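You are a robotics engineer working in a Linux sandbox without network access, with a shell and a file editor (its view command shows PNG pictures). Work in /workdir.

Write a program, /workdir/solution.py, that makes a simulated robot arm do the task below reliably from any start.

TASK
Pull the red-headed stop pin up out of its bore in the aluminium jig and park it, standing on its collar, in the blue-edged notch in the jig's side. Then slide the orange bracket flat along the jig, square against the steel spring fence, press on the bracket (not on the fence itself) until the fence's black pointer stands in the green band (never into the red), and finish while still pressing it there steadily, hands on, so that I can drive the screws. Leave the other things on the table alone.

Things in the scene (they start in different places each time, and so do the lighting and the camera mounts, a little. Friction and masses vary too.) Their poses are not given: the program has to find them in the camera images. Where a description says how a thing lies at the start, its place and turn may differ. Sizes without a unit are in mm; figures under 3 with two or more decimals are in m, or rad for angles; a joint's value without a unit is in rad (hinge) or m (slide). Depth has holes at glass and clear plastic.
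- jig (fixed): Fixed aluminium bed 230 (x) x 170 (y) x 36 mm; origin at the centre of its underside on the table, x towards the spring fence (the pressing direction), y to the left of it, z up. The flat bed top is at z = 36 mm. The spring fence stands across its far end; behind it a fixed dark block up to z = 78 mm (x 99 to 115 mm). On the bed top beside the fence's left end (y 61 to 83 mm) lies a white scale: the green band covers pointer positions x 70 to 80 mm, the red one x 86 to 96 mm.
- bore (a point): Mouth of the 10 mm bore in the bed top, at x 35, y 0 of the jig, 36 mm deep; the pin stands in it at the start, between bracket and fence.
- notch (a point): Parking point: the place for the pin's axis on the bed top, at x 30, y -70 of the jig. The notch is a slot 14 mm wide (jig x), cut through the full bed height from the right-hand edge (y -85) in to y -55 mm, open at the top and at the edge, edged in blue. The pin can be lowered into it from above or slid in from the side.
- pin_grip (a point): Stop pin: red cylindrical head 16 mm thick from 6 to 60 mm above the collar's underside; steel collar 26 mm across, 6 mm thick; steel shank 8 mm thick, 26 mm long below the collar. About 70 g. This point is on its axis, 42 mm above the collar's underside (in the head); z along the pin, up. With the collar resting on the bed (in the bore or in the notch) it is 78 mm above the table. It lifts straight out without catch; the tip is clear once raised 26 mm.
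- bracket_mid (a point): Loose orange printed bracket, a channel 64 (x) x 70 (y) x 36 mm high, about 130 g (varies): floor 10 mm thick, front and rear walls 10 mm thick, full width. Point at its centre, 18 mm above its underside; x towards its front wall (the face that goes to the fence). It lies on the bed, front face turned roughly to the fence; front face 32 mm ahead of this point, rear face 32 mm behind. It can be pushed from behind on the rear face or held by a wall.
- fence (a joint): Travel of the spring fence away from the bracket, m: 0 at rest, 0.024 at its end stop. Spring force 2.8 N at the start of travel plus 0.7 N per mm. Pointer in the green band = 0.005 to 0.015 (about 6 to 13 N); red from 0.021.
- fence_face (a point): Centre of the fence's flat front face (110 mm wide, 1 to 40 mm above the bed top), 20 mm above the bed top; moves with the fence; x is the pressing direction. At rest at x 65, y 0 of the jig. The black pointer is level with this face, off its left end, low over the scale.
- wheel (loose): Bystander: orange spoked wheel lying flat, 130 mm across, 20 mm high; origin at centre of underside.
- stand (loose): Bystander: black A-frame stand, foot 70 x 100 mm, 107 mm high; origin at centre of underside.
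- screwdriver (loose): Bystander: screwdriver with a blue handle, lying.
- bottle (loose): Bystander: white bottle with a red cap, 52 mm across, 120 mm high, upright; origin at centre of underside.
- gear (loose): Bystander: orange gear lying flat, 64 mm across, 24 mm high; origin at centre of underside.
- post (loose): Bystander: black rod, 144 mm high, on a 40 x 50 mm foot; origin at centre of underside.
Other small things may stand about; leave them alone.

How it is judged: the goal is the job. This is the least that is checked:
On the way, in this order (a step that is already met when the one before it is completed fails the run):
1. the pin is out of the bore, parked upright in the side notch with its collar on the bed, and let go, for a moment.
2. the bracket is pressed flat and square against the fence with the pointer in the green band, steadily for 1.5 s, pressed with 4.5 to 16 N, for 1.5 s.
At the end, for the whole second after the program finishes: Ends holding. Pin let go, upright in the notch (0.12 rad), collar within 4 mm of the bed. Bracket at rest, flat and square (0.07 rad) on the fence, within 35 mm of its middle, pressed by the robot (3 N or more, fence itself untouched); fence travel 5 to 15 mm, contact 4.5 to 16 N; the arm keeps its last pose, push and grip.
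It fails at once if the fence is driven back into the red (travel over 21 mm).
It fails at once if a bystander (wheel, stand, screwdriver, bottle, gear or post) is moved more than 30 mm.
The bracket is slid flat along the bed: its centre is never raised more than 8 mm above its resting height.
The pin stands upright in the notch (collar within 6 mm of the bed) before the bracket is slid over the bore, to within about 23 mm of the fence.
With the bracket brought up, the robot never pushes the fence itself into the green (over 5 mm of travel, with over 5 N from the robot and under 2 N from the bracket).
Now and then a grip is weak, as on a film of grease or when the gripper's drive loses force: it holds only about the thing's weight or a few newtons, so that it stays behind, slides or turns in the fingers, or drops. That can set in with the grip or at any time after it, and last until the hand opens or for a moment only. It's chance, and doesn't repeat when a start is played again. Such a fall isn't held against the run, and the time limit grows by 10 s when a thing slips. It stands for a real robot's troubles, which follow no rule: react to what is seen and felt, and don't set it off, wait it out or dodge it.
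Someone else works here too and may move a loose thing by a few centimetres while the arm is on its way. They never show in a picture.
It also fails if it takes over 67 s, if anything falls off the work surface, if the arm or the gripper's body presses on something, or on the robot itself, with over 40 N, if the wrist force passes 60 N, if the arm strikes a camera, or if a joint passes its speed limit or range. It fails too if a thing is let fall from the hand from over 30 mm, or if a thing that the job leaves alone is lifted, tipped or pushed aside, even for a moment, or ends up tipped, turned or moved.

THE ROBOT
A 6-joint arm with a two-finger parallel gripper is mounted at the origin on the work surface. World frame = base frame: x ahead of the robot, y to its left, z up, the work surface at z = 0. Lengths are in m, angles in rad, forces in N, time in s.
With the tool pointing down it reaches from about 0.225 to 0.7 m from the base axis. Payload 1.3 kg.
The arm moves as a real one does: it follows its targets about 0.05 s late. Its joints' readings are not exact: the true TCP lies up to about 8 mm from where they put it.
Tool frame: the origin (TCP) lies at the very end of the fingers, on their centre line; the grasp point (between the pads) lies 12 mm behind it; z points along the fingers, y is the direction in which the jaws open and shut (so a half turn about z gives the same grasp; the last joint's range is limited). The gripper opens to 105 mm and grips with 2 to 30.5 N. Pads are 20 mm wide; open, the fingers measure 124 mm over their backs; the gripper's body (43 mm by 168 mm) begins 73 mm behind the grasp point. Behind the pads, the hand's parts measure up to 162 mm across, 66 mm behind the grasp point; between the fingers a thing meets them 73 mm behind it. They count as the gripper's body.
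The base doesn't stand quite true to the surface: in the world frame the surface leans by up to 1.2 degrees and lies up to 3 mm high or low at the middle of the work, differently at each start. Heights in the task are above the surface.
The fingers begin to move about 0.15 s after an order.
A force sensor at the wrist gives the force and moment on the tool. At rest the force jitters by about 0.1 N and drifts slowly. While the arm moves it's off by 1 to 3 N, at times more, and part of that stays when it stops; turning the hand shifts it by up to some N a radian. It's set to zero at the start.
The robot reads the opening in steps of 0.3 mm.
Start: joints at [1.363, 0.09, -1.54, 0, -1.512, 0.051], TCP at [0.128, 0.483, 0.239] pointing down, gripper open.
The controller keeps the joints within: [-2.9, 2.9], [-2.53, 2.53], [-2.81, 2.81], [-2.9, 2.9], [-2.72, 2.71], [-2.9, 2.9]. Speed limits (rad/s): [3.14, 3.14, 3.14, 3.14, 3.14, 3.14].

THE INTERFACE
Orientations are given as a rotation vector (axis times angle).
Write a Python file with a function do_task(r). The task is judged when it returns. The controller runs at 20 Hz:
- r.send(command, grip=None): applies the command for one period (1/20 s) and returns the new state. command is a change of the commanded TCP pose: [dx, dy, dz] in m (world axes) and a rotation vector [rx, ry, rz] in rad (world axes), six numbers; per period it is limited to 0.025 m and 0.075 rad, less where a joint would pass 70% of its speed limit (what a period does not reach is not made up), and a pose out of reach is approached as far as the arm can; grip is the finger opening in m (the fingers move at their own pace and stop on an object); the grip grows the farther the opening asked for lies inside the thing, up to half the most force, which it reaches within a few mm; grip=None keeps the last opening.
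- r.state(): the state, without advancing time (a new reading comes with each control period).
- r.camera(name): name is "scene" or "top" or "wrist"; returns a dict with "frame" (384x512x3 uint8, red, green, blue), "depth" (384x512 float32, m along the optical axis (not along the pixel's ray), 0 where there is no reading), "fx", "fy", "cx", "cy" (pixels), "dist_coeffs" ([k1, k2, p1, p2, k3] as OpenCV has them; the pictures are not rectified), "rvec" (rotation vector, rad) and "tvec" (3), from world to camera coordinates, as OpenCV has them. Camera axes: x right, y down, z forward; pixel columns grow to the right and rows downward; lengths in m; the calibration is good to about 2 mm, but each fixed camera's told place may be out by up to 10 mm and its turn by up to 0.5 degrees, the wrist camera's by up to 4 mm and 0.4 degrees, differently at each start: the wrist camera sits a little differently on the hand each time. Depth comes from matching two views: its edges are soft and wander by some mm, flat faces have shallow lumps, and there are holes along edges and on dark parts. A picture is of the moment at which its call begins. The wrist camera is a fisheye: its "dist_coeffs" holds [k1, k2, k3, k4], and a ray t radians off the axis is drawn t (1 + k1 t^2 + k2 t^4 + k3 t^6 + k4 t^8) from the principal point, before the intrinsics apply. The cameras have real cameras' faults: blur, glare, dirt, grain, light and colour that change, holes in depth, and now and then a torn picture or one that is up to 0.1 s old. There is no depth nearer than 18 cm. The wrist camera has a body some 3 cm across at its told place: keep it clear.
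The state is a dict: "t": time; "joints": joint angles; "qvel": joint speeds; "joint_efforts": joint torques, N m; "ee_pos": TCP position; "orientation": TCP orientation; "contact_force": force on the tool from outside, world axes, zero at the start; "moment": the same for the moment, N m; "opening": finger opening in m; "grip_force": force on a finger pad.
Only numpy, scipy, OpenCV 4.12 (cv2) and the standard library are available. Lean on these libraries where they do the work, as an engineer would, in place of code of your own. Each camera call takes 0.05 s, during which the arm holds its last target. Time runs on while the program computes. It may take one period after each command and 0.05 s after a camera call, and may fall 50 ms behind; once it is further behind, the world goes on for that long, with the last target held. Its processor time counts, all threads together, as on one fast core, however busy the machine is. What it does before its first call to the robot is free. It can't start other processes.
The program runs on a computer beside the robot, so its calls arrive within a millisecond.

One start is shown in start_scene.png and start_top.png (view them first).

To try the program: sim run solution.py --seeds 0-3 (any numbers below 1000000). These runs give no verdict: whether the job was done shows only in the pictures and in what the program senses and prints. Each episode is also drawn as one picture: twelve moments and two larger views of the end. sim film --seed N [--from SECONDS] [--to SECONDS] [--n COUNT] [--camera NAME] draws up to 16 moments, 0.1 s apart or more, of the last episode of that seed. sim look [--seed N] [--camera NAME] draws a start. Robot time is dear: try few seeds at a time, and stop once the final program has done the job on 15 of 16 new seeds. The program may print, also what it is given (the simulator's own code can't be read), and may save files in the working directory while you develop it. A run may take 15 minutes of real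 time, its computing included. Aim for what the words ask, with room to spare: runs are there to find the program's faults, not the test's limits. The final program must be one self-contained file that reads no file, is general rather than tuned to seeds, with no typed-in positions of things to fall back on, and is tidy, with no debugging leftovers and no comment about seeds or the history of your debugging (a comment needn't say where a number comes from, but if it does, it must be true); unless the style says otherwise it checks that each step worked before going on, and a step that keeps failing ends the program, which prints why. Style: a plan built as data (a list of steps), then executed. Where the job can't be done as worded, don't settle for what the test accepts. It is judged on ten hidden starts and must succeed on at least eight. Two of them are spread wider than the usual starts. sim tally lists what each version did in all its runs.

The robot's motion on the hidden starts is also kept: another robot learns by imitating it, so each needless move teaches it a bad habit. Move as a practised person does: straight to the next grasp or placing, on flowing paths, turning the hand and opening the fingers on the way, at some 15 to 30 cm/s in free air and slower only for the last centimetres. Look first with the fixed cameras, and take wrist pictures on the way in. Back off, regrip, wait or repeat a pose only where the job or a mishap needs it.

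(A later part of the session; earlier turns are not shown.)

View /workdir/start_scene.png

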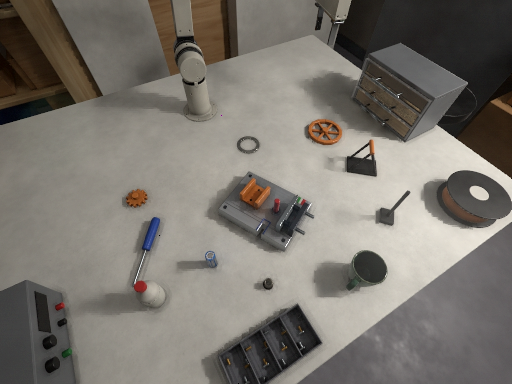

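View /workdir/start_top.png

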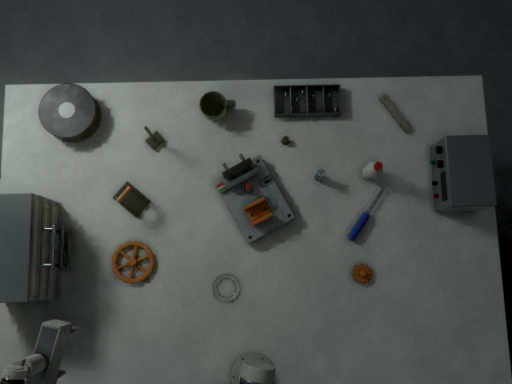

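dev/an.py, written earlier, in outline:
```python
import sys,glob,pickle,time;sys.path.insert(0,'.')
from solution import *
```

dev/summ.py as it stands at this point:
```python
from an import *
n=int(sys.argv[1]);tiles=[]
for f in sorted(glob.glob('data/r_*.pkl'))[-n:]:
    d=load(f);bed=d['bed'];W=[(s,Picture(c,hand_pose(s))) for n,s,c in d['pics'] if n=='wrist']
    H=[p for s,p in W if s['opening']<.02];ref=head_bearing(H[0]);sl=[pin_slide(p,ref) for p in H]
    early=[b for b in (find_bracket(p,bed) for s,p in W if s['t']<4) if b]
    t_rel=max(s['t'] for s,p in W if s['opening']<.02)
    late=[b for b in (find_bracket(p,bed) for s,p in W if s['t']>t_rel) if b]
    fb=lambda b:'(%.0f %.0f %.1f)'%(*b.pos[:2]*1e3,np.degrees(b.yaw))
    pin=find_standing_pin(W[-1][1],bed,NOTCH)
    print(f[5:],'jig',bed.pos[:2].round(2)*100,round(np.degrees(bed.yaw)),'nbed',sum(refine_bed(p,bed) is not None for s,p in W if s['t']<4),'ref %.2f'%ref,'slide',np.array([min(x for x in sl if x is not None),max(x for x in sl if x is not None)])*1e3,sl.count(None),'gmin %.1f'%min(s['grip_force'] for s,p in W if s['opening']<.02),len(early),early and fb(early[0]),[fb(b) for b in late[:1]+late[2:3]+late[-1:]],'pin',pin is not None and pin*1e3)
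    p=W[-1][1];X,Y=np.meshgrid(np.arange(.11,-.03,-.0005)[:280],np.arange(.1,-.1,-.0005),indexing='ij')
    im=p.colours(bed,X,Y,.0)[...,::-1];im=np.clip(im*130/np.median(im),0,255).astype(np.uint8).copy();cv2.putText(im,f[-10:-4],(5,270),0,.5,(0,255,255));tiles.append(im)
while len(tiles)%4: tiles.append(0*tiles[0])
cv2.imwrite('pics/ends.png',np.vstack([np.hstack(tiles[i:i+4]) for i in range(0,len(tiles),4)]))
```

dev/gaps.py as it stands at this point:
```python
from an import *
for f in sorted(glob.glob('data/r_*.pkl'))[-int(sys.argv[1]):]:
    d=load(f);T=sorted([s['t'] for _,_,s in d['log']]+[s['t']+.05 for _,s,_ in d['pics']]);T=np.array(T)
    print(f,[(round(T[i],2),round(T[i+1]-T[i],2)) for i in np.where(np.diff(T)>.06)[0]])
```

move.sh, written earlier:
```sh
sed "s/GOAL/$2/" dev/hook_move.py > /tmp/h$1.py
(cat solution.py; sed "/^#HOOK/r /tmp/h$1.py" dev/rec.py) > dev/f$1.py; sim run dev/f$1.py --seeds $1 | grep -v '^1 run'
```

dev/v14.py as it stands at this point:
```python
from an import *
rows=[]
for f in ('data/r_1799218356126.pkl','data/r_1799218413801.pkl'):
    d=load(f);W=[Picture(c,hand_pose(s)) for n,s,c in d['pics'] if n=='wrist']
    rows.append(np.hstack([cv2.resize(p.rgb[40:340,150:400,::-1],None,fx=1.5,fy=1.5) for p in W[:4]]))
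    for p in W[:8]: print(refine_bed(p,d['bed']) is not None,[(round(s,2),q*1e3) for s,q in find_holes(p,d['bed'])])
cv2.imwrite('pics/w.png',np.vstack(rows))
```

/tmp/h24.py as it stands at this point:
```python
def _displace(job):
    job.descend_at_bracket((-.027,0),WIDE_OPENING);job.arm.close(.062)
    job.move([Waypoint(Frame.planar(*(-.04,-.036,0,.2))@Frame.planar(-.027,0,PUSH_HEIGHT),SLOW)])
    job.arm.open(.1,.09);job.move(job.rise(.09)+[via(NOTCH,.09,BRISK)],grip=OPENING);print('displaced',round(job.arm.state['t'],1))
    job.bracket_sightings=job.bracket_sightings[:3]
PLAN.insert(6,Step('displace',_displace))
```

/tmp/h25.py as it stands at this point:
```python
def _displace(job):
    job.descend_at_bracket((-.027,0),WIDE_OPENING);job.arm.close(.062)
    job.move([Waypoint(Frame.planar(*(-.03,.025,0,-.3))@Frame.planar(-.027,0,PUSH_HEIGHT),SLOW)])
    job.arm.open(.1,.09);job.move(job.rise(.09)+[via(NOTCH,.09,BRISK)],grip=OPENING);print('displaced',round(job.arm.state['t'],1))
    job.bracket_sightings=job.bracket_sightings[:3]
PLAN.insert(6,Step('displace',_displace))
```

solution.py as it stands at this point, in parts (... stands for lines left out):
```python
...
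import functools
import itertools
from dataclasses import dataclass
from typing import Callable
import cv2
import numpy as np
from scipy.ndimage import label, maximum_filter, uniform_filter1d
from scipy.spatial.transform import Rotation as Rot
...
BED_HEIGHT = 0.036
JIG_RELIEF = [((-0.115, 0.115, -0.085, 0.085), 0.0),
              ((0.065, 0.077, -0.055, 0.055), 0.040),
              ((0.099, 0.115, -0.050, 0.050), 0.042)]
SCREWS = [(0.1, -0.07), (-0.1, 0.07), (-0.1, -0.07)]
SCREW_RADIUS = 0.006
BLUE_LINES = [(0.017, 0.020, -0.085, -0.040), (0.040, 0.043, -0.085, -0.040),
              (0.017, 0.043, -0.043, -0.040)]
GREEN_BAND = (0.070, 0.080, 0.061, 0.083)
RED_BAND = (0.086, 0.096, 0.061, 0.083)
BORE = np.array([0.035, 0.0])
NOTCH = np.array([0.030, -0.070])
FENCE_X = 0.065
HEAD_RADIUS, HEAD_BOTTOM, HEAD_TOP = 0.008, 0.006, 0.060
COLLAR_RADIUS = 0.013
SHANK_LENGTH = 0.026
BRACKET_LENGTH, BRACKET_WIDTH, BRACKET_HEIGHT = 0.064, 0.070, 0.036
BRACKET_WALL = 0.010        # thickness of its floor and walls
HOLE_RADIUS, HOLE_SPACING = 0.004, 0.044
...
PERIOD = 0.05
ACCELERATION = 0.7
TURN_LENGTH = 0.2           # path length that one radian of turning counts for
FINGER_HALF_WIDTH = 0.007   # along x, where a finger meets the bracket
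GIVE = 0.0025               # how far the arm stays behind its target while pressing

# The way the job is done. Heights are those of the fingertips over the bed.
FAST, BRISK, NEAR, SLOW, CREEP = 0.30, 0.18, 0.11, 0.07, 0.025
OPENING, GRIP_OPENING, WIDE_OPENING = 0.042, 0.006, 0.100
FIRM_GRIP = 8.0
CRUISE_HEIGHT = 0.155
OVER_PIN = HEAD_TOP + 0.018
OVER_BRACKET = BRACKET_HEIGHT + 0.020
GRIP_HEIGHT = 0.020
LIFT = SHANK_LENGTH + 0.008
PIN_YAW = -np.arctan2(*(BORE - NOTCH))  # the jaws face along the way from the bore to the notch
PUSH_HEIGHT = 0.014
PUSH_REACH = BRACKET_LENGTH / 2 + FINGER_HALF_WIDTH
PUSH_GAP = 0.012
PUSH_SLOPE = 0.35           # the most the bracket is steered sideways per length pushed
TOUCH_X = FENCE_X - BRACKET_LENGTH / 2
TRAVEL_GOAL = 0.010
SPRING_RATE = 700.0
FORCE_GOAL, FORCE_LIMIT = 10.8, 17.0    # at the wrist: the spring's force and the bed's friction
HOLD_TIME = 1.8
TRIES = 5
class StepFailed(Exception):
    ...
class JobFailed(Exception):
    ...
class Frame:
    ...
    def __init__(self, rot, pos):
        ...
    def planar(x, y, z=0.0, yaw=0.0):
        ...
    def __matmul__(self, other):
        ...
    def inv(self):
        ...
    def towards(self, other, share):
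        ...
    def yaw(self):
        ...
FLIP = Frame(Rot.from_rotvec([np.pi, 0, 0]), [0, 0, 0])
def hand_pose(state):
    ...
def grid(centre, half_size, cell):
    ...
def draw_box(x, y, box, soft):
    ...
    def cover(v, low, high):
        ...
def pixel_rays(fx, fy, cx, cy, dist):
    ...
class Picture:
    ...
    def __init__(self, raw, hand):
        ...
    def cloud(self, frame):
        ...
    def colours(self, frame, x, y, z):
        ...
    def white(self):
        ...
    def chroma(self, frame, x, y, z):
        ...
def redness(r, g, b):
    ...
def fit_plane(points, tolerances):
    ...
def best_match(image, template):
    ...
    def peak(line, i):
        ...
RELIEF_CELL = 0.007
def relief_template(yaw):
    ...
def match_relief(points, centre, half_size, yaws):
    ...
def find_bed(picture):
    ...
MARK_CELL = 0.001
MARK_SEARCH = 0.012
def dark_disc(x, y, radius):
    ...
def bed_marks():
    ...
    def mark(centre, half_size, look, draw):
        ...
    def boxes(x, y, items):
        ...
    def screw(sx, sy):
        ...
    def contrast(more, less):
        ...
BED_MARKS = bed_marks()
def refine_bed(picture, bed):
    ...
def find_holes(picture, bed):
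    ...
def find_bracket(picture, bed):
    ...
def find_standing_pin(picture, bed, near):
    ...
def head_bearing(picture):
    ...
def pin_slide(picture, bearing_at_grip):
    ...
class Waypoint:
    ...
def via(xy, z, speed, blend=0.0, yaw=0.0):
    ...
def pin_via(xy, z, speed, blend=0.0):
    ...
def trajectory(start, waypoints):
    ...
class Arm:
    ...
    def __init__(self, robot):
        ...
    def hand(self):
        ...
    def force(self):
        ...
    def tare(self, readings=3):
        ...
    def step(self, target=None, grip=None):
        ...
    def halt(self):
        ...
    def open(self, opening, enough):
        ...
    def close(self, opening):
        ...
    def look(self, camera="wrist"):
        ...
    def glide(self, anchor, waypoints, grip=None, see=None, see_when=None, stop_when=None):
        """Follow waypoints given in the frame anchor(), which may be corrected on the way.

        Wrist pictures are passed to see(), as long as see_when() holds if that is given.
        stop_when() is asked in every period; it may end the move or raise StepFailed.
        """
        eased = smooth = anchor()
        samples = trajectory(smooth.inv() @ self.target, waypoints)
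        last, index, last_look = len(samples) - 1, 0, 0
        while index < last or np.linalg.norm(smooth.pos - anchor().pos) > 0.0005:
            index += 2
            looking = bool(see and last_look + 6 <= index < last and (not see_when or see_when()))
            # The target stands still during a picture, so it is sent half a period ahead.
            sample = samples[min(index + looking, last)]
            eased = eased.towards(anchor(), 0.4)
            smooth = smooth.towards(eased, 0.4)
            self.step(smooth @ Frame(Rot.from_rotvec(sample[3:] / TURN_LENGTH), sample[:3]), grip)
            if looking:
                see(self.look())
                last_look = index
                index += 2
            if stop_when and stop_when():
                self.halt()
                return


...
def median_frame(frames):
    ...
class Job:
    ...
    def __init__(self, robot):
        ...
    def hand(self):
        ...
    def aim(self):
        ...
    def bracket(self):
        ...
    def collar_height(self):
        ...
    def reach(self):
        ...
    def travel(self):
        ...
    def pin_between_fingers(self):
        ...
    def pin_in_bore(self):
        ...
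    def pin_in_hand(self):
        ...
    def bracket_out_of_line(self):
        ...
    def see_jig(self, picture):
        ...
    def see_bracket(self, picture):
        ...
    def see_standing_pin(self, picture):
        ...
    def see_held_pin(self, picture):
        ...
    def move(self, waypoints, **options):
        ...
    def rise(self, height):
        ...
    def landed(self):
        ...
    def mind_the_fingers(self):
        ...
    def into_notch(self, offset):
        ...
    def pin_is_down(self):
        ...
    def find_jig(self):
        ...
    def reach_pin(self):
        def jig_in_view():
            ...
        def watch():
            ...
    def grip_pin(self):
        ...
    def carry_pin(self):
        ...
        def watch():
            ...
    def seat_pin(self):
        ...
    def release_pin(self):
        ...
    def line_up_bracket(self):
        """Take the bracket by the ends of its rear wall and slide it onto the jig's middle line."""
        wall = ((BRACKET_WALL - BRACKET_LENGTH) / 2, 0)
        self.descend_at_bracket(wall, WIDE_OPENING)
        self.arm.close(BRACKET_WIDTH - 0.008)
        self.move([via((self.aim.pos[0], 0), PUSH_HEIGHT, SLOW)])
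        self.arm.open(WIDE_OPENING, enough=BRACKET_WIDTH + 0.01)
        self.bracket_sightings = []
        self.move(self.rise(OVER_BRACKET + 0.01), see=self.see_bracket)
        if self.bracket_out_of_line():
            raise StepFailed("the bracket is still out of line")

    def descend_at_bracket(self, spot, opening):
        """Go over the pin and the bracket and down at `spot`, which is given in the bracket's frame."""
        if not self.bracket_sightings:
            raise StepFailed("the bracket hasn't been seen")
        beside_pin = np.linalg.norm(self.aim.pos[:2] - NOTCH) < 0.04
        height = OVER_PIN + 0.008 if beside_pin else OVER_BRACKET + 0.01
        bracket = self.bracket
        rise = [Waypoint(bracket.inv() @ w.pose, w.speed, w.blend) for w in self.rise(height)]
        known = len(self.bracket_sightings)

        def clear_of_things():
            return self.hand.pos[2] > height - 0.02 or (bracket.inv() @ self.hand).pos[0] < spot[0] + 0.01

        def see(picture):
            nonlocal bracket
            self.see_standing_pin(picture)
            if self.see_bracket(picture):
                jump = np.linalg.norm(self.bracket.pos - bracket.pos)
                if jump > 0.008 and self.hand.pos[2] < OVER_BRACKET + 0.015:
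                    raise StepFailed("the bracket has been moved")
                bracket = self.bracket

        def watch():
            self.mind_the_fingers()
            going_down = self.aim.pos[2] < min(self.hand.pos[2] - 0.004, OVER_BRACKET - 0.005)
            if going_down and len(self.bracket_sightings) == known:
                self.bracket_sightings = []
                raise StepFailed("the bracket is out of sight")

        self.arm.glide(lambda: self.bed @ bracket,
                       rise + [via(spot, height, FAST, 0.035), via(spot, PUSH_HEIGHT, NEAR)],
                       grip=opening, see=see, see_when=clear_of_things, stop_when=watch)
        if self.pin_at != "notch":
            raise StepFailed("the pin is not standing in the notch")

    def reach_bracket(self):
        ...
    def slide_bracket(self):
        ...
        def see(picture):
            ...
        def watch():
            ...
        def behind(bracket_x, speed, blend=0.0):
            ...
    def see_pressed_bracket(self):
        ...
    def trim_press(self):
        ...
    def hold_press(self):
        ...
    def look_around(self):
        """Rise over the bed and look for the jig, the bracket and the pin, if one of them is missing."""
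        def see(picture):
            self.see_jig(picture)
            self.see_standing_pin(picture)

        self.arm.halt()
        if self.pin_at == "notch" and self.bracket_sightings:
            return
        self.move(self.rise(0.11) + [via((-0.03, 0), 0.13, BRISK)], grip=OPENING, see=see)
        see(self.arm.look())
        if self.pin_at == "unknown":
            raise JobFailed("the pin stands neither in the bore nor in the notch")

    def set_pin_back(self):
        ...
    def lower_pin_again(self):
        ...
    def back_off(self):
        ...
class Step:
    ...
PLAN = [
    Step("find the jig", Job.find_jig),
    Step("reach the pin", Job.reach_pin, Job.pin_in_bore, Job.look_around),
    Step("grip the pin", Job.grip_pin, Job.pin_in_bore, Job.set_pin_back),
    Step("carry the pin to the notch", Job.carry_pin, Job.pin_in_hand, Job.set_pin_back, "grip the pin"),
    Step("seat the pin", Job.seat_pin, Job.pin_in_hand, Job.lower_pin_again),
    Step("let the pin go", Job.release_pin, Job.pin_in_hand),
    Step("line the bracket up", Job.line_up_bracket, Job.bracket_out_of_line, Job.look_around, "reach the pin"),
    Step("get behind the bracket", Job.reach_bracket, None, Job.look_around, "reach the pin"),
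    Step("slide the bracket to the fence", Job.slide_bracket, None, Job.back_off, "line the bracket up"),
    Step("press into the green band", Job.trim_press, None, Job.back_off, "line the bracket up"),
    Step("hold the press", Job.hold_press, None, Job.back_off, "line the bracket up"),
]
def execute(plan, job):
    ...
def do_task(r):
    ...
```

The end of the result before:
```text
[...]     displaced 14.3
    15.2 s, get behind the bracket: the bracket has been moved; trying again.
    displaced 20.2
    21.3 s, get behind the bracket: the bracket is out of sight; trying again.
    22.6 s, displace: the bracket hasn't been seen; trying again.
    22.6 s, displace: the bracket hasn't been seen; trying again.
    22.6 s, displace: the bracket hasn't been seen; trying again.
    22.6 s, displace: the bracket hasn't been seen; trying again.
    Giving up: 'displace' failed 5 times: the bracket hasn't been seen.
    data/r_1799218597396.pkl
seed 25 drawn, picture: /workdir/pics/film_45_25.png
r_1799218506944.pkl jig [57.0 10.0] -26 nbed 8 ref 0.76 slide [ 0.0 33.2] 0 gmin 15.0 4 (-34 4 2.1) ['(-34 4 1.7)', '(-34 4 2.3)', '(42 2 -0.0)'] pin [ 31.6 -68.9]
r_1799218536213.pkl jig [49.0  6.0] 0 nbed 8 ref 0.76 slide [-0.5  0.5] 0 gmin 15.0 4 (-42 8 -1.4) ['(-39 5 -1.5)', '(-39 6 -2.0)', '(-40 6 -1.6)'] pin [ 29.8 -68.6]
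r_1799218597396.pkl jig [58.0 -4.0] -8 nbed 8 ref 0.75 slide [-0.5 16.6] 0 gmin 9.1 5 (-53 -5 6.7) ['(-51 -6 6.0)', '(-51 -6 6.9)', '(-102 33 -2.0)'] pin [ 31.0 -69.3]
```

```bash
cd /workdir; python dev/an.py data/r_1799218536213.pkl 7.5 14 | cut -c1-150 | awk 'NR%2==0||/br/'; cat > dev/v14.py <<'E'
from an import *
rows=[]
for f in ('data/r_1799218536213.pkl','data/r_1799218597396.pkl'):
    d=load(f);W=[Picture(c,hand_pose(s)) for n,s,c in d['pics'] if n=='wrist'];W=W[-13::3]
    rows.append(np.hstack([cv2.resize(p.rgb[40:340,130:380,::-1],None,fx=1.3,fy=1.3) for p in W]))
    for p in W: print([(round(s,2),q*1e3) for s,q in find_holes(p,d['bed'])])
cv2.imwrite('pics/w.png',np.vstack(rows))
E
python dev/v14.py | sed 's/array//g'
```

View /workdir/pics/w.png

```text
7.55 [-63.0   7.1  63.0] -1.5 e [ -3.3  -0.6 -13.6] F [1.8 1.1 1.7] o 100.1 g 0.0  br [-39.9   6.0] -1.7 pin [ 30.5 -68.1]
7.70 [-63.9   7.7  45.6] -1.6 e [ -2.8  -1.0 -12.8] F [1.4 1.2 1.2] o 100.1 g 0.0  br [-39.9   5.9] -1.5 pin [ 30.2 -68.2]
7.85 [-64.4   7.6  28.5] -1.6 e [ -2.4  -0.8 -10.7] F [1.2 1.3 0.2] o 100.1 g 0.0  br [-40.0   5.7] -1.6 pin [ 30.1 -68.1]
8.00 [-66.2   7.3  16.6] -1.6 e [-0.8 -0.5 -3.2] F [ 1.6  1.6 -0.1] o 100.1 g 0.0  br [-40.0   5.7] -1.6 pin [ 30.1 -68.2]
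8.15 [-66.4   7.3  15.2] -1.6 e [-0.6 -0.6 -1.7] F [1.2 1.4 0.1] o 100.1 g 0.0 
8.25 [-66.4   7.4  15.2] -1.6 e [-0.6 -0.6 -1.7] F [1.0 1.3 0.1] o 95.0 g 0.0 
8.35 [-66.4   7.3  15.1] -1.6 e [-0.5 -0.6 -1.7] F [ 1.4  0.1 -0.0] o 75.3 g 0.0 
8.45 [-66.3   7.5  15.2] -1.6 e [-0.6 -0.9 -1.7] F [ 1.3  1.4 -0.1] o 69.9 g 15.2 
8.55 [-66.4   7.5  15.1] -1.5 e [-0.6 -2.0 -1.7] F [1.1 1.4 0.9] o 69.9 g 15.3 
8.65 [-66.2   5.8  15.1] -0.6 e [-0.8 -4.2 -1.7] F [1.2 3.3 3.0] o 69.9 g 15.3 
8.75 [-65.7   1.0  15.2] 0.7 e [-1.3 -4.5 -1.7] F [1.7 2.8 5.1] o 69.9 g 15.3 
8.85 [-65.2  -4.1  15.2] 2.0 e [-1.7 -4.5 -1.8] F [1.6 2.7 7.0] o 69.9 g 15.3 
8.95 [-64.7  -9.1  15.2] 3.4 e [-2.2 -4.6 -1.8] F [0.7 3.7 7.5] o 69.9 g 15.3 
9.05 [-64.5 -14.1  15.2] 4.8 e [-2.4 -4.6 -1.8] F [0.8 3.3 7.6] o 69.9 g 15.3 
9.15 [-64.4 -19.2  15.3] 6.2 e [-2.5 -4.6 -1.9] F [1.0 3.6 7.8] o 69.9 g 15.3 
9.25 [-64.3 -24.3  15.3] 7.6 e [-2.5 -4.6 -1.9] F [1.4 3.2 7.5] o 69.9 g 15.3 
9.35 [-64.2 -29.4  15.3] 8.9 e [-2.6 -4.6 -1.9] F [1.0 3.4 8.6] o 69.9 g 15.3 
9.45 [-64.1 -34.5  15.4] 10.3 e [-2.6 -4.4 -2.0] F [1.0 3.1 8.6] o 69.9 g 15.3 
9.55 [-64.1 -38.6  15.4] 11.3 e [-2.7 -3.0 -2.0] F [1.4 2.9 8.7] o 69.9 g 15.3 
9.65 [-64.1 -40.0  15.4] 11.7 e [-2.7 -2.0 -2.0] F [1.2 2.7 8.3] o 69.9 g 15.3 
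9.75 [-64.1 -40.0  15.4] 11.7 e [-2.7 -2.0 -2.0] F [1.1 2.8 8.2] o 69.9 g 15.3 
9.85 [-65.5 -40.2  14.1] 11.7 e [-1.3 -1.7 -0.7] F [ 0.8  1.4 -0.5] o 74.7 g 0.0 
9.95 [-67.8 -40.7  12.3] 11.7 e [ 1.0 -1.3  1.1] F [0.8 1.6 0.2] o 93.6 g 0.0 
10.05 [-67.9 -41.0  12.5] 11.6 e [ 1.1 -1.0  2.4] F [ 1.4  1.7 -0.2] o 99.3 g 0.0 
10.15 [-69.6 -41.4  15.6] 11.6 e [ 2.8 -0.6  6.2] F [ 0.4  1.8 -0.9] o 95.0 g 0.0 
10.25 [-70.5 -41.5  25.8] 11.6 e [ 3.7 -0.5  9.7] F [0.3 1.4 0.4] o 75.3 g 0.0 
10.35 [-70.1 -41.4  42.5] 11.6 e [ 3.3 -0.6 10.8] F [ 0.2  1.6 -1.7] o 69.7 g 15.2 
10.45 [-69.3 -41.3  60.7] 11.6 e [ 3.2 -0.9  9.5] F [ 0.4  1.0 -2.5] o 69.7 g 15.2 
10.55 [-66.3 -41.8  76.0] 11.4 e [ 4.5 -1.7  5.8] F [ 0.7  1.0 -1.1] o 69.7 g 15.2 
10.65 [-58.3 -43.6  87.6] 10.5 e [ 5.7 -2.5  0.3] F [ 0.2  1.9 -0.5] o 69.7 g 15.2 
10.75 [-45.7 -47.1  92.6] 9.1 e [ 7.5 -3.3 -3.2] F [ 0.8  2.3 -0.8] o 69.7 g 15.2 
10.85 [-30.3 -51.9  92.9] 7.2 e [ 8.0 -3.2 -3.4] F [ 1.3  1.0 -1.4] o 69.7 g 15.2 
10.95 [-14.3 -56.8  92.5] 5.3 e [ 8.1 -3.1 -3.1] F [ 1.3  1.9 -2.0] o 69.7 g 15.2 
11.05 [  1.7 -61.6  92.5] 3.4 e [ 7.9 -2.9 -3.0] F [ 0.7  2.5 -1.7] o 69.7 g 15.2 
11.15 [ 16.4 -65.9  92.5] 1.7 e [ 5.7 -2.2 -3.1] F [ 1.7  1.5 -1.0] o 69.7 g 15.2 
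11.25 [ 25.8 -68.8  92.3] 0.6 e [ 2.4 -1.2 -2.9] F [ 0.8  1.3 -2.0] o 69.7 g 15.2 
11.35 [ 29.1 -69.7  91.7] 0.2 e [ 0.6 -0.7 -2.3] F [ 1.3  0.9 -1.6] o 69.7 g 15.2 
11.45 [ 29.3 -69.7  91.2] 0.1 e [-0.1 -0.4 -1.8] F [ 0.9  1.5 -1.6] o 69.7 g 15.2 
11.55 [ 28.8 -69.5  91.0] -0.0 e [-4.2  2.4 -1.8] F [ 2.4  0.2 -1.0] o 69.7 g 15.2 
11.70 [ 18.2 -63.0  89.2] -0.3 e [-11.1   7.1  -0.5] F [2.9 0.1 0.5] o 69.7 g 15.3 
11.85 [ -5.7 -47.2  89.0] -0.6 e [-18.0  11.0  -1.3] F [ 4.1  0.1 -0.7] o 69.7 g 15.3 
12.00 [-40.3 -24.9  88.2] -1.0 e [-17.3  10.3  -1.7] F [ 2.8  0.4 -1.7] o 69.7 g 15.2  pin [ 29.6 -67.9]
12.15 [-68.9  -6.4  85.5] -1.1 e [-10.2   5.5  -5.1] F [ 1.8  1.6 -1.1] o 69.7 g 15.2  pin [ 29.9 -67.9]
12.30 [-82.9   3.7  75.1] -1.2 e [ -6.1   1.8 -11.4] F [1.1 2.9 0.0] o 69.7 g 15.2  pin [ 29.9 -67.9]
12.45 [-88.0   7.2  57.7] -1.2 e [ -2.6  -0.6 -12.4] F [ 1.1  1.3 -0.5] o 69.7 g 15.2  pin [ 30.2 -68.0]
12.60 [-90.8   7.0  49.6] -1.3 e [1.6 0.2 1.3] F [ 0.6  1.4 -1.5] o 69.7 g 15.2 
12.70 [-90.4   7.2  52.1] -1.3 e [ 1.2 -0.1  4.4] F [ 1.4  1.3 -2.1] o 69.7 g 15.2  pin [ 30.0 -68.4]
12.85 [-92.1   7.1  63.6] -1.2 e [ 2.9  0.0 13.5] F [ 1.0  1.6 -3.9] o 69.7 g 15.2  pin [ 30.2 -68.6]
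13.00 [-90.0   7.9  89.1] -1.2 e [ 4.7 -1.3 11.9] F [-0.9  1.6 -3.7] o 69.7 g 15.2  pin [ 30.4 -68.3]
13.15 [-79.0   7.6 111.8] -0.8 e [10.2 -3.1  4.0] F [-1.3  2.1 -1.6] o 69.7 g 15.2  pin [ 30.8 -68.1]
13.30 [-56.7   4.9 124.6] -0.3 e [11.9 -3.2  0.0] F [-0.9  0.5 -2.0] o 69.7 g 15.2  pin [ 30.9 -68.2]
13.45 [-36.6   2.2 130.9] 0.0 e [ 4.9 -2.1 -1.6] F [ 1.6 -0.2 -2.0] o 69.7 g 15.2  pin [ 30.5 -68.4]
13.60 [-30.0   1.2 132.4] 0.1 e [ 0.1 -1.2 -2.4] F [ 0.7  1.6 -1.9] o 69.7 g 15.2  pin [ 29.8 -68.6]
[(0.62, ([  9.0, -89.0])), (0.85, ([ 36.6, -81.6])), (0.86, ([ 38.7, -21.6]))]
[(0.88, ([-50.0, -25.3])), (0.87, ([-47.1,  33.6]))]
[(0.95, ([-63.7, -12.8])), (0.96, ([-61.0,  37.2]))]
[(0.79, ([-66.7, -10.6])), (0.61, ([-98.9,  20.4])), (0.8, ([-63.8,  55.0]))]
[(0.63, ([-57.1, -26.6])), (0.71, ([-22.1, -16.6])), (0.73, ([-20.0,  54.8]))]
[(0.63, ([-21.8, -80.6])), (0.86, ([  6.1, -71.0])), (0.86, ([  3.5, -10.6])), (0.63, ([-25.8,  -3.9])), (0.6, ([-48.3,  28.3]))]
[(0.6, ([-100.3,  -41.5])), (0.83, ([-74.7, -30.6])), (0.91, ([-82.1,  26.0])), (0.62, ([-110.0,   30.9]))]
[(0.61, ([-106.5,  -37.8])), (0.86, ([-82.5, -28.0])), (0.94, ([-89.8,  25.0]))]
[(0.61, ([-96.6, -35.1])), (0.75, ([-64.3, -23.1])), (0.78, ([-69.9,  46.5])), (0.62, ([-104.2,   55.3]))]
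[(0.61, ([-62.1, -27.7])), (0.73, ([-28.1, -16.6])), (0.61, ([-62.4,  -8.0])), (0.61, ([-64.0,  46.3])), (0.74, ([-28.8,  55.7])), (0.63, ([-64.7,  67.1]))]
```

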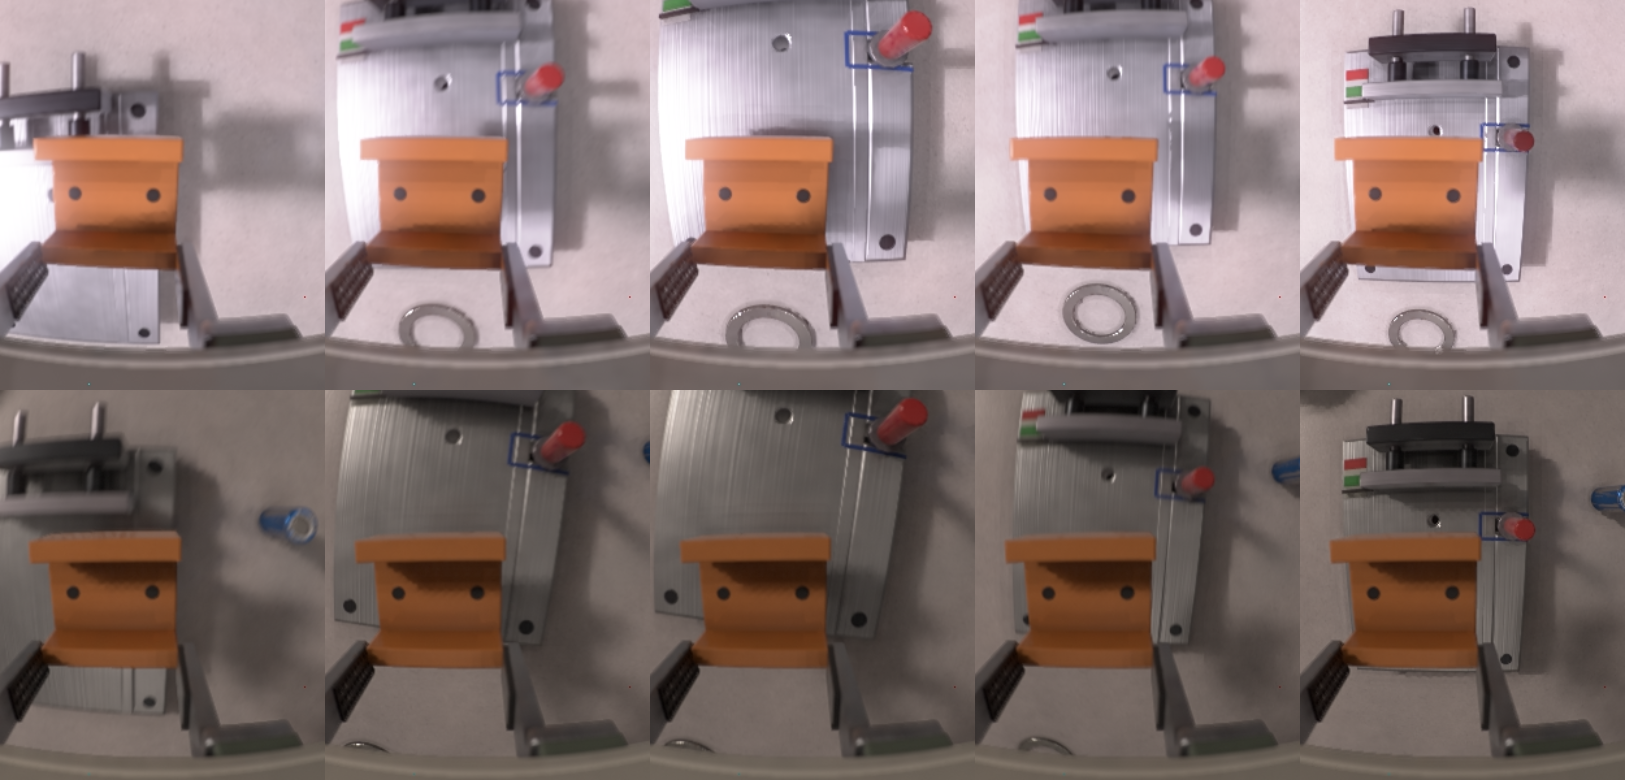

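```bash
cd /workdir; python - <<'E'
s=open('solution.py').read()
def rep(a,b):
    global s
    assert a in s,a
    s=s.replace(a,b)
rep('''        if self.pin_at == "notch" and self.bracket_sightings:
            return
        self.move(self.rise(0.11) + [via((-0.03, 0), 0.13, BRISK)], grip=OPENING, see=see)
''','''        if self.pin_at == "notch" and self.bracket_sightings:
            if self.arm.state["opening"] > BRACKET_WIDTH:
                self.move(self.rise(OVER_BRACKET))      # narrowing the fingers here would grip the bracket
            return
        self.move(self.rise(0.11) + [via((-0.07, 0), 0.13, BRISK)], see=see)
''')
rep("OVER_BRACKET = BRACKET_HEIGHT + 0.020","OVER_BRACKET = BRACKET_HEIGHT + 0.030")
rep("OVER_BRACKET + 0.015","OVER_BRACKET + 0.005")
rep("OVER_BRACKET - 0.005","OVER_BRACKET - 0.015")
s=s.replace("OVER_BRACKET + 0.01)","OVER_BRACKET)").replace("OVER_BRACKET + 0.01\n","OVER_BRACKET\n")
rep('''        eased = smooth = anchor()
''','''        if not waypoints:
            return
        eased = smooth = anchor()
''')
open('solution.py','w').write(s)
E
grep -n OVER_BRACKET solution.py
cat > dev/hook_move.py <<'E'
_done=[]
def _displace(job):
    _done.append(1);old=job.bracket_sightings[:]
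    job.descend_at_bracket((-.027,0),WIDE_OPENING);job.arm.close(.062)
    job.move([Waypoint(Frame.planar(*GOAL)@Frame.planar(-.027,0,PUSH_HEIGHT),SLOW)])
    job.arm.open(.1,.09);job.move(job.rise(.09));job.move([via(NOTCH,.086,BRISK)],grip=OPENING);print('displaced',round(job.arm.state['t'],1))
    job.bracket_sightings=old
PLAN.insert(6,Step('displace',_displace,lambda j:not _done))
E
sh dev/move.sh 24 '(-.04,-.036,0,.2)'; sh dev/move.sh 25 '(-.03,.025,0,-.3)'; python dev/summ.py 2
```

```text
55:OVER_BRACKET = BRACKET_HEIGHT + 0.030
727:        self.move(self.rise(OVER_BRACKET), see=self.see_bracket)
736:        height = OVER_PIN + 0.008 if beside_pin else OVER_BRACKET
749:                if jump > 0.008 and self.hand.pos[2] < OVER_BRACKET + 0.005:
755:            going_down = self.aim.pos[2] < min(self.hand.pos[2] - 0.004, OVER_BRACKET - 0.015)
847:                self.move(self.rise(OVER_BRACKET))      # narrowing the fingers here would grip the bracket
seed 24: ran (23.4 s, 0.5 s of it while the program computed)
  peaks (forces smoothed over 0.04 s; joint_speed as a share of its limit): {'wrist_N': 14.7, 'joint_speed': 0.32}
  printed:
    displaced 11.8
    13.3 s, get behind the bracket: the bracket is out of line; trying again.
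    Holding the bracket: fence travel 9.7 mm, 10.2 N at the wrist.
    data/r_1799218668588.pkl
seed 24 drawn, picture: /workdir/pics/film_46_24.png
seed 25: ran (20.12 s, 0.32 s of it while the program computed)
  peaks (forces smoothed over 0.04 s; joint_speed as a share of its limit): {'wrist_N': 13.12, 'joint_speed': 0.57}
  printed:
    displaced 12.8
    Holding the bracket: fence travel 9.7 mm, 10.4 N at the wrist.
    data/r_1799218716754.pkl
seed 25 drawn, picture: /workdir/pics/film_47_25.png
r_1799218668588.pkl jig [49.0  6.0] 1 nbed 8 ref 0.76 slide [-0.5  0.5] 0 gmin 15.0 4 (-41 9 -1.4) ['(-39 6 -1.6)', '(-39 6 -1.8)', '(43 -0 -0.2)'] pin [ 30.1 -67.8]
r_1799218716754.pkl jig [58.0 -4.0] -8 nbed 8 ref 0.75 slide [-1.6  0.0] 0 gmin 14.8 5 (-53 -6 6.7) ['(-51 -6 6.0)', '(-51 -6 7.1)', '(43 10 -0.0)'] pin [ 30.6 -68.6]
```

```bash
cd /workdir; python dev/an.py data/r_1799218668588.pkl 11.8 21.5 | cut -c1-130 | awk 'NR%4==0||/br/'; python dev/an.py data/r_1799218716754.pkl 12.8 18 | cut -c1-130 | grep br; python dev/gaps.py 2; sim tally | tail -4
```

View /workdir/pics/ends.png

```text
12.00 [ 24.4 -66.6  86.4] -0.3 e [-6.6  4.5 -0.4] F [ 2.9  0.2 -0.4] o 42.0 g 0.0 
12.20 [ -6.1 -46.4  86.2] -0.8 e [-17.3  10.7  -0.2] F [ 3.1  0.6 -0.6] o 42.0 g 0.0  br [-36.0 -31.8] 9.5 pin [ 29.1 -67.6]
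12.30 [-27.3 -33.0  86.4] -0.8 e [-14.0   8.8  -0.4] F [3.5 0.9 0.1] o 42.0 g 0.0 
12.35 [-40.5 -24.1  86.4] -1.1 e [-16.6   9.9  -0.5] F [1.1 2.5 0.0] o 42.0 g 0.0  br [-36.1 -31.8] 9.6 pin [ 30.1 -68.3]
12.50 [-67.5 -12.6  85.6] 0.9 e [-9.3 -3.7 -4.9] F [1.8 2.0 0.8] o 42.0 g 0.0  br [-36.5 -31.6] 9.6 pin [ 30.4 -68.0]
12.60 [-77.9 -15.3  80.7] 3.2 e [-4.6 -5.5 -6.7] F [1.3 2.4 1.0] o 42.0 g 0.0 
12.65 [-80.5 -18.7  75.7] 4.7 e [ -5.6  -6.5 -11.2] F [0.2 1.7 2.5] o 42.0 g 0.0  br [-36.7 -31.6] 9.6 pin [ 30.6 -67.9]
12.80 [-84.9 -27.7  58.6] 7.2 e [ -2.3  -5.1 -12.5] F [1.9 1.0 0.3] o 42.0 g 0.0  br [-36.8 -31.6] 9.7 pin [ 30.7 -67.9]
12.90 [-86.0 -32.0  47.7] 8.0 e [-1.1 -3.1 -9.9] F [-0.1  1.8  0.7] o 42.0 g 0.0 
12.95 [-84.5 -33.7  41.9] 8.5 e [ -2.6  -3.1 -12.4] F [0.6 1.4 0.1] o 42.0 g 0.0  br [-36.9 -31.7] 9.7 pin [ 30.6 -67.8]
13.10 [-85.0 -36.7  25.3] 9.2 e [-2.1 -2.0 -9.0] F [-0.0  1.5  0.4] o 42.0 g 0.0  br [-37.0 -31.7] 9.6 pin [ 30.1 -68.0]
13.20 [-87.1 -38.0  17.1] 9.3 e [ 0.0 -1.3 -2.8] F [ 1.1  1.5 -0.3] o 42.0 g 0.0 
13.40 [-87.0 -38.9  15.6] 9.5 e [0.3 0.2 0.3] F [1.2 1.0 0.0] o 42.0 g 0.0 
13.50 [-89.0 -39.0  15.8] 9.5 e [2.3 0.3 5.7] F [ 1.0  1.3 -1.1] o 42.0 g 0.0  br [-37.1 -31.8] 9.7 pin [ 30.1 -68.2]
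13.65 [-90.7 -38.8  27.5] 9.5 e [ 4.1  0.0 14.3] F [ 0.3  1.2 -2.5] o 66.8 g 0.0  br [-37.1 -31.7] 9.7 pin [ 30.5 -68.1]
13.80 [-87.0 -37.8  51.1] 9.6 e [ 5.3 -0.4  8.9] F [0.2 0.5 0.9] o 96.2 g 0.0  br [-37.0 -31.5] 9.7 pin [ 30.9 -67.7]
13.95 [-75.3 -36.5  66.3] 9.6 e [ 6.1 -0.3 -0.5] F [0.1 1.7 0.9] o 99.8 g 0.0  br [-36.9 -31.4] 9.7 pin [ 30.9 -67.8]
14.10 [-65.3 -35.8  68.7] 9.6 e [ 1.3 -0.5 -4.3] F [0.9 1.5 0.7] o 100.1 g 0.0  br [-37.0 -31.4] 9.7 pin [ 30.5 -68.0]
14.25 [-61.2 -35.7  62.8] 9.6 e [ -2.5  -0.4 -10.8] F [1.6 2.1 1.0] o 100.1 g 0.0  br [-37.0 -31.4] 9.7 pin [ 30.6 -68.1]
14.40 [-60.9 -35.6  46.9] 9.6 e [ -2.7  -0.4 -11.4] F [2.3 2.0 0.7] o 100.1 g 0.0  br [-37.0 -31.5] 9.6 pin [ 30.3 -68.1]
14.55 [-61.8 -35.6  29.6] 9.7 e [-1.9 -0.4 -9.7] F [ 1.4  1.4 -0.2] o 100.1 g 0.0  br [-37.1 -31.6] 9.7 pin [ 30.3 -68.0]
14.70 [-63.1 -35.7  17.1] 9.7 e [-0.5 -0.3 -3.0] F [ 1.0  1.9 -0.2] o 100.1 g 0.0  br [-37.2 -31.7] 9.6 pin [ 30.3 -68.2]
14.85 [-63.4 -35.6  15.2] 9.7 e [-0.3 -0.4 -1.1] F [ 0.8  1.5 -0.1] o 100.1 g 0.0 
15.05 [-63.4 -35.5  15.2] 9.7 e [-0.2 -0.5 -1.1] F [ 1.0  1.3 -0.2] o 75.3 g 0.1 
15.25 [-63.4 -35.0  15.2] 9.5 e [-0.3  0.1 -1.1] F [1.7 1.2 0.2] o 69.9 g 15.3 
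15.45 [-63.6 -27.5  15.1] 7.5 e [-0.0  1.7 -1.0] F [1.6 1.3 1.6] o 69.9 g 15.3 
15.65 [-64.2 -17.3  15.0] 4.8 e [ 0.5  1.7 -1.0] F [1.3 0.6 3.5] o 69.9 g 15.3 
15.85 [-64.9  -7.2  15.0] 2.0 e [ 1.2  1.7 -1.0] F [1.3 1.1 2.7] o 69.9 g 15.3 
16.05 [-64.8   0.4  14.9] 0.1 e [ 1.1 -0.5 -0.9] F [1.0 0.8 2.2] o 69.9 g 15.3 
16.25 [-64.2   0.9  14.9] -0.0 e [ 0.6 -0.9 -0.9] F [0.5 0.8 2.4] o 69.9 g 15.3 
16.45 [-64.2   0.8  14.5] 0.0 e [ 0.6 -0.8  0.9] F [ 1.2  1.2 -0.3] o 97.9 g 0.0 
16.50 [-64.7   0.7  15.2] 0.0 e [ 1.0 -0.7  4.8] F [ 1.7  0.8 -0.5] o 99.3 g 0.0  br [-36.5   3.0] -2.2 pin [ 30.4 -68.2]
16.65 [-66.5   0.7  26.2] 0.0 e [ 2.9 -0.7 14.1] F [ 0.1  2.1 -1.9] o 99.8 g 0.0  br [-36.4   3.1] -2.2 pin [ 30.4 -68.2]
16.75 [-63.8   1.3  42.5] 0.1 e [ 0.2 -1.3  9.6] F [ 1.0  1.0 -1.4] o 100.1 g 0.0 
16.80 [-64.8   1.4  50.7] 0.1 e [ 1.2 -1.4  9.7] F [ 0.4  1.7 -0.3] o 100.1 g 0.0  br [-36.3   3.3] -2.0 pin [ 30.6 -68.1]
16.95 [-63.3   1.7  65.1] 0.1 e [-0.3 -1.7  0.8] F [1.2 1.1 0.3] o 100.1 g 0.0  br [-36.3   3.4] -2.1 pin [ 30.7 -68.1]
17.05 [-63.5   1.4  66.7] 0.1 e [-0.3 -1.3 -0.8] F [ 1.1  1.2 -0.1] o 100.1 g 0.0 
17.15 [-63.7   1.3  68.0] -0.3 e [-5.5 -0.1 -2.3] F [2.3 1.4 0.2] o 100.1 g 0.0  br [-36.3   3.3] -2.1 pin [ 30.7 -68.1]
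17.30 [-73.9   2.5  66.3] -1.4 e [-8.5  1.5 -7.1] F [1.4 1.7 0.0] o 75.3 g 0.0  br [-36.3   3.3] -2.0 pin [ 30.3 -68.0]
17.45 [-83.5   5.1  54.6] -2.1 e [ -3.7   0.1 -12.0] F [ 0.3  1.3 -0.2] o 45.7 g 0.0  br [-36.2   3.2] -2.1 pin [ 30.5 -68.0]
17.60 [-84.6   5.7  39.0] -2.2 e [ -2.7  -0.6 -13.0] F [ 1.4  1.3 -0.0] o 42.3 g 0.0  br [-36.2   3.1] -2.0 pin [ 30.7 -68.0]
17.75 [-85.4   5.5  22.9] -2.2 e [-1.9 -0.5 -7.9] F [ 1.1  1.7 -0.4] o 42.0 g 0.0  br [-36.3   3.0] -2.0 pin [ 30.4 -68.1]
17.90 [-86.8   5.3  15.9] -2.1 e [-0.4 -0.3 -1.9] F [ 1.4  1.1 -0.0] o 42.0 g 0.0 
18.05 [-86.9   5.4  14.3] -2.0 e [ 5.0 -0.6 -0.3] F [ 0.3  1.7 -0.3] o 42.0 g 0.0  br [-36.3   2.9] -2.0 pin [ 30.5 -68.3]
18.15 [-82.7   6.0  13.7] -1.9 e [ 6.5 -1.6  0.3] F [ 0.1  1.8 -0.2] o 42.0 g 0.0 
18.20 [-77.9   5.9  13.8] -1.7 e [ 8.8 -2.1  0.2] F [-0.8  2.6 -0.9] o 42.0 g 0.3  br [-33.2   3.1] -1.8 pin [ 31.1 -68.3]
18.35 [-61.7   4.6  14.3] -1.2 e [ 8.8 -2.3 -0.3] F [-0.4  2.8 -1.2] o 42.0 g 0.2  br [-16.9   2.3] -1.2 pin [ 30.8 -68.3]
18.45 [-51.0   3.5  14.6] -0.8 e [ 5.3 -2.0 -0.6] F [0.2 1.6 0.1] o 42.0 g 0.0 
18.50 [-46.1   2.8  14.5] -0.5 e [ 7.3 -2.1 -0.5] F [ 0.6  1.3 -0.2] o 42.0 g 0.2  br [-1.2  1.3] -0.6 pin [ 30.5 -67.7]
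18.65 [-33.0   1.3  14.6] -0.0 e [ 5.7 -1.3 -0.6] F [ 0.7  2.0 -0.4] o 42.0 g 0.1  br [11.8  0.5] -0.1 pin [ 30.5 -68.2]
18.75 [-26.1   1.0  14.8] 0.0 e [ 3.5 -1.0 -0.8] F [-0.5  1.5  0.4] o 42.0 g 0.2 
18.80 [-22.8   0.9  14.8] 0.1 e [ 4.9 -0.9 -0.8] F [ 0.7  1.8 -0.1] o 42.0 g 0.1  br [22.1  0.1] 0.0 pin [ 30.2 -68.4]
18.95 [-14.3   0.8  15.1] 0.0 e [ 2.0 -0.8 -1.1] F [1.1 1.6 0.3] o 42.0 g 0.1  br [30.6  0.0] -0.0 pin [ 30.0 -68.1]
19.05 [-12.2   0.8  15.0] -0.0 e [ 1.7 -0.8 -1.0] F [-2.9  2.0  3.4] o 42.0 g 2.0 
19.10 [-11.5   0.8  15.0] -0.0 e [ 2.8 -0.8 -1.0] F [-4.4  1.9  3.8] o 42.0 g 2.6  br [33.4 -0.1] -0.1 pin [ 30.1 -68.0]
19.25 [-8.5  0.8 15.0] -0.1 e [ 3.5 -0.8 -1.0] F [-5.7  1.8  5.6] o 42.0 g 3.7  br [36.3 -0.1] -0.2 pin [ 30.2 -68.0]
19.35 [-6.6  0.8 15.0] -0.1 e [ 3.4 -0.8 -1.0] F [-7.6  2.3  6.9] o 42.0 g 4.3 
19.40 [-5.6  0.8 15.0] -0.1 e [ 4.2 -0.8 -1.0] F [-8.6  2.3  7.7] o 42.0 g 4.9  br [39.3 -0.1] -0.2 pin [ 30.2 -68.1]
19.55 [-2.8  0.9 14.9] -0.1 e [ 3.5 -0.9 -0.9] F [-10.3   3.0   9.1] o 42.0 g 5.7  br [42.0 -0.1] -0.2 pin [ 30.2 -67.8]
19.65 [-2.2  0.9 14.9] -0.1 e [ 2.9 -0.9 -0.9] F [-10.0   2.5   9.3] o 42.0 g 5.8  br [42.7 -0.1] -0.2 pin [ 30.1 -67.8]
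19.90 [-2.2  0.9 14.9] -0.1 e [ 2.9 -0.9 -0.9] F [-10.0   2.5   9.4] o 42.0 g 5.8 
20.10 [-2.2  0.9 14.9] -0.1 e [ 2.9 -0.9 -0.9] F [-9.9  2.6  9.3] o 42.0 g 5.8 
20.30 [-2.2  0.9 14.9] -0.1 e [ 2.9 -0.9 -0.9] F [-10.0   2.6   9.3] o 42.0 g 5.8 
20.50 [-2.2  0.9 14.9] -0.1 e [ 2.9 -0.9 -0.9] F [-10.0   2.4   9.3] o 42.0 g 5.8 
20.70 [-2.2  0.9 14.9] -0.1 e [ 2.8 -0.9 -0.9] F [-10.0   2.6   9.2] o 42.0 g 5.8 
20.90 [-2.2  0.9 14.9] -0.1 e [ 2.8 -0.9 -0.9] F [-10.0   2.5   9.3] o 42.0 g 5.8 
21.10 [-2.2  0.9 14.9] -0.1 e [ 2.8 -0.9 -0.9] F [-10.0   2.6   9.2] o 42.0 g 5.8 
21.30 [-2.2  0.9 14.9] -0.1 e [ 2.9 -0.9 -0.9] F [-10.0   2.4   9.1] o 42.0 g 5.8 
21.50 [-2.2  0.9 14.9] -0.1 e [ 2.9 -0.9 -0.9] F [-10.0   2.4   9.2] o 42.0 g 5.8 
13.45 [-46.1 -37.5  84.7] 3.9 e [-18.3   9.1   1.3] F [ 0.7 -0.0  1.1] o 42.0 g 0.0  br [-30.5  27.5] -16.8 pin [ 30.4 -68.7]
13.60 [-77.5 -23.3  84.4] 5.7 e [-11.2   5.6  -2.7] F [-0.7  0.5  1.1] o 42.0 g 0.0  br [-30.8  27.5] -16.9 pin [ 30.3 -68.8]
13.75 [-91.1  -7.4  76.1] 1.8 e [-2.2 13.3 -9.5] F [0.3 0.0 0.1] o 42.0 g 0.0  br [-30.3  27.7] -17.3 pin [ 30.4 -68.6]
13.90 [-89.7  15.6  60.3] -5.9 e [  1.5   8.7 -12.6] F [-0.7  0.0  0.4] o 42.0 g 0.0  br [-30.1  27.8] -17.2 pin [ 30.6 -68.1]
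14.05 [-85.9  29.0  40.8] -11.5 e [ 2.3  5.0 -9.7] F [-0.4  0.0  0.1] o 42.0 g 0.0  br [-30.0  27.7] -17.2 pin [ 30.9 -68.1]
14.20 [-82.2  36.0  24.9] -14.6 e [ 1.2  3.0 -7.9] F [0.1 1.2 0.5] o 42.0 g 0.0  br [-30.0  27.7] -17.2 pin [ 30.6 -67.9]
14.35 [-81.1  39.2  15.3] -16.1 e [ 1.3  1.9 -1.3] F [-0.3  0.6  0.4] o 42.0 g 0.0  br [-30.0  27.7] -17.2 pin [ 31.0 -68.1]
14.70 [-77.2  42.4  14.6] -17.0 e [ 3.3 -1.4 -0.6] F [-1.6  1.0  0.5] o 42.0 g 0.0  br [-30.0  27.7] -17.2 pin [ 31.3 -68.1]
14.85 [-68.6  40.8  14.6] -16.5 e [ 4.8 -3.7 -0.6] F [-0.0  0.7  0.4] o 42.0 g 0.0  br [-30.0  27.7] -17.2 pin [ 31.5 -68.1]
15.00 [-58.7  35.3  14.3] -13.9 e [ 4.6 -3.9 -0.3] F [-0.3  2.0  0.5] o 42.0 g 0.1  br [-19.9  25.1] -13.9 pin [ 31.8 -68.1]
15.15 [-49.2  29.2  14.3] -10.6 e [ 4.5 -3.7 -0.3] F [-0.7  0.9  0.3] o 42.0 g 0.1  br [-9.9 21.4] -10.5 pin [ 31.4 -68.1]
15.30 [-39.9  23.3  14.3] -7.2 e [ 4.7 -3.6 -0.3] F [-1.1  1.3  0.2] o 42.0 g 0.1  br [-0.1 17.9] -7.1 pin [ 31.0 -68.5]
15.45 [-30.5  17.4  14.3] -3.7 e [ 4.8 -3.5 -0.3] F [-0.5  0.4  0.4] o 42.0 g 0.1  br [ 9.6 14.4] -3.7 pin [ 30.9 -68.6]
15.60 [-20.6  12.0  14.3] -0.8 e [ 5.4 -1.9 -0.3] F [-0.5 -0.2 -0.4] o 42.0 g 0.1  br [19.5 11.3] -0.8 pin [ 30.8 -68.5]
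15.75 [-12.0  10.1  14.2] -0.0 e [ 2.0 -0.3 -0.2] F [-0.6  0.6  0.6] o 42.0 g 0.1  br [28.1 10.0] 0.1 pin [ 30.8 -68.4]
15.90 [-8.3 10.1 14.2] 0.0 e [ 2.0 -0.3 -0.2] F [-0.5  0.4  0.0] o 42.0 g 0.1  br [31.9 10.0] 0.1 pin [ 30.6 -68.6]
16.05 [-5.7 10.2 14.2] -0.0 e [ 3.2 -0.3 -0.2] F [-6.1  1.2  3.8] o 42.0 g 2.8  br [34.5 10.0] 0.0 pin [ 30.6 -68.7]
16.20 [-2.6 10.2 14.1] -0.0 e [ 3.8 -0.3 -0.1] F [-8.2  1.3  5.0] o 42.0 g 4.0  br [37.6 10.0] 0.0 pin [ 30.6 -68.7]
16.35 [ 0.4 10.2 14.1] -0.0 e [ 4.2 -0.3 -0.1] F [-10.9   1.3   6.7] o 42.0 g 5.1  br [40.6 10.0] -0.0 pin [ 30.6 -68.6]
16.55 [ 2.4 10.2 14.1] -0.0 e [ 2.8 -0.4 -0.1] F [-11.5   1.1   7.5] o 42.0 g 5.5  br [42.7 10.0] -0.0 pin [ 30.6 -68.6]
data/r_1799218668588.pkl []
data/r_1799218716754.pkl []
version 13, dev/f25.py: 1 runs, on seeds 25; peak wrist force 7 N, highest fall 7 mm, largest shift of a thing to be left alone 0 mm
version 14, dev/f24.py: 1 runs, on seeds 24; peak wrist force 15 N, highest fall 0 mm, largest shift of a thing to be left alone 0 mm
version 15, dev/f25.py: 1 runs, on seeds 25; peak wrist force 13 N, highest fall 0 mm, largest shift of a thing to be left alone 0 mm
The program as it stands hasn't run.
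```

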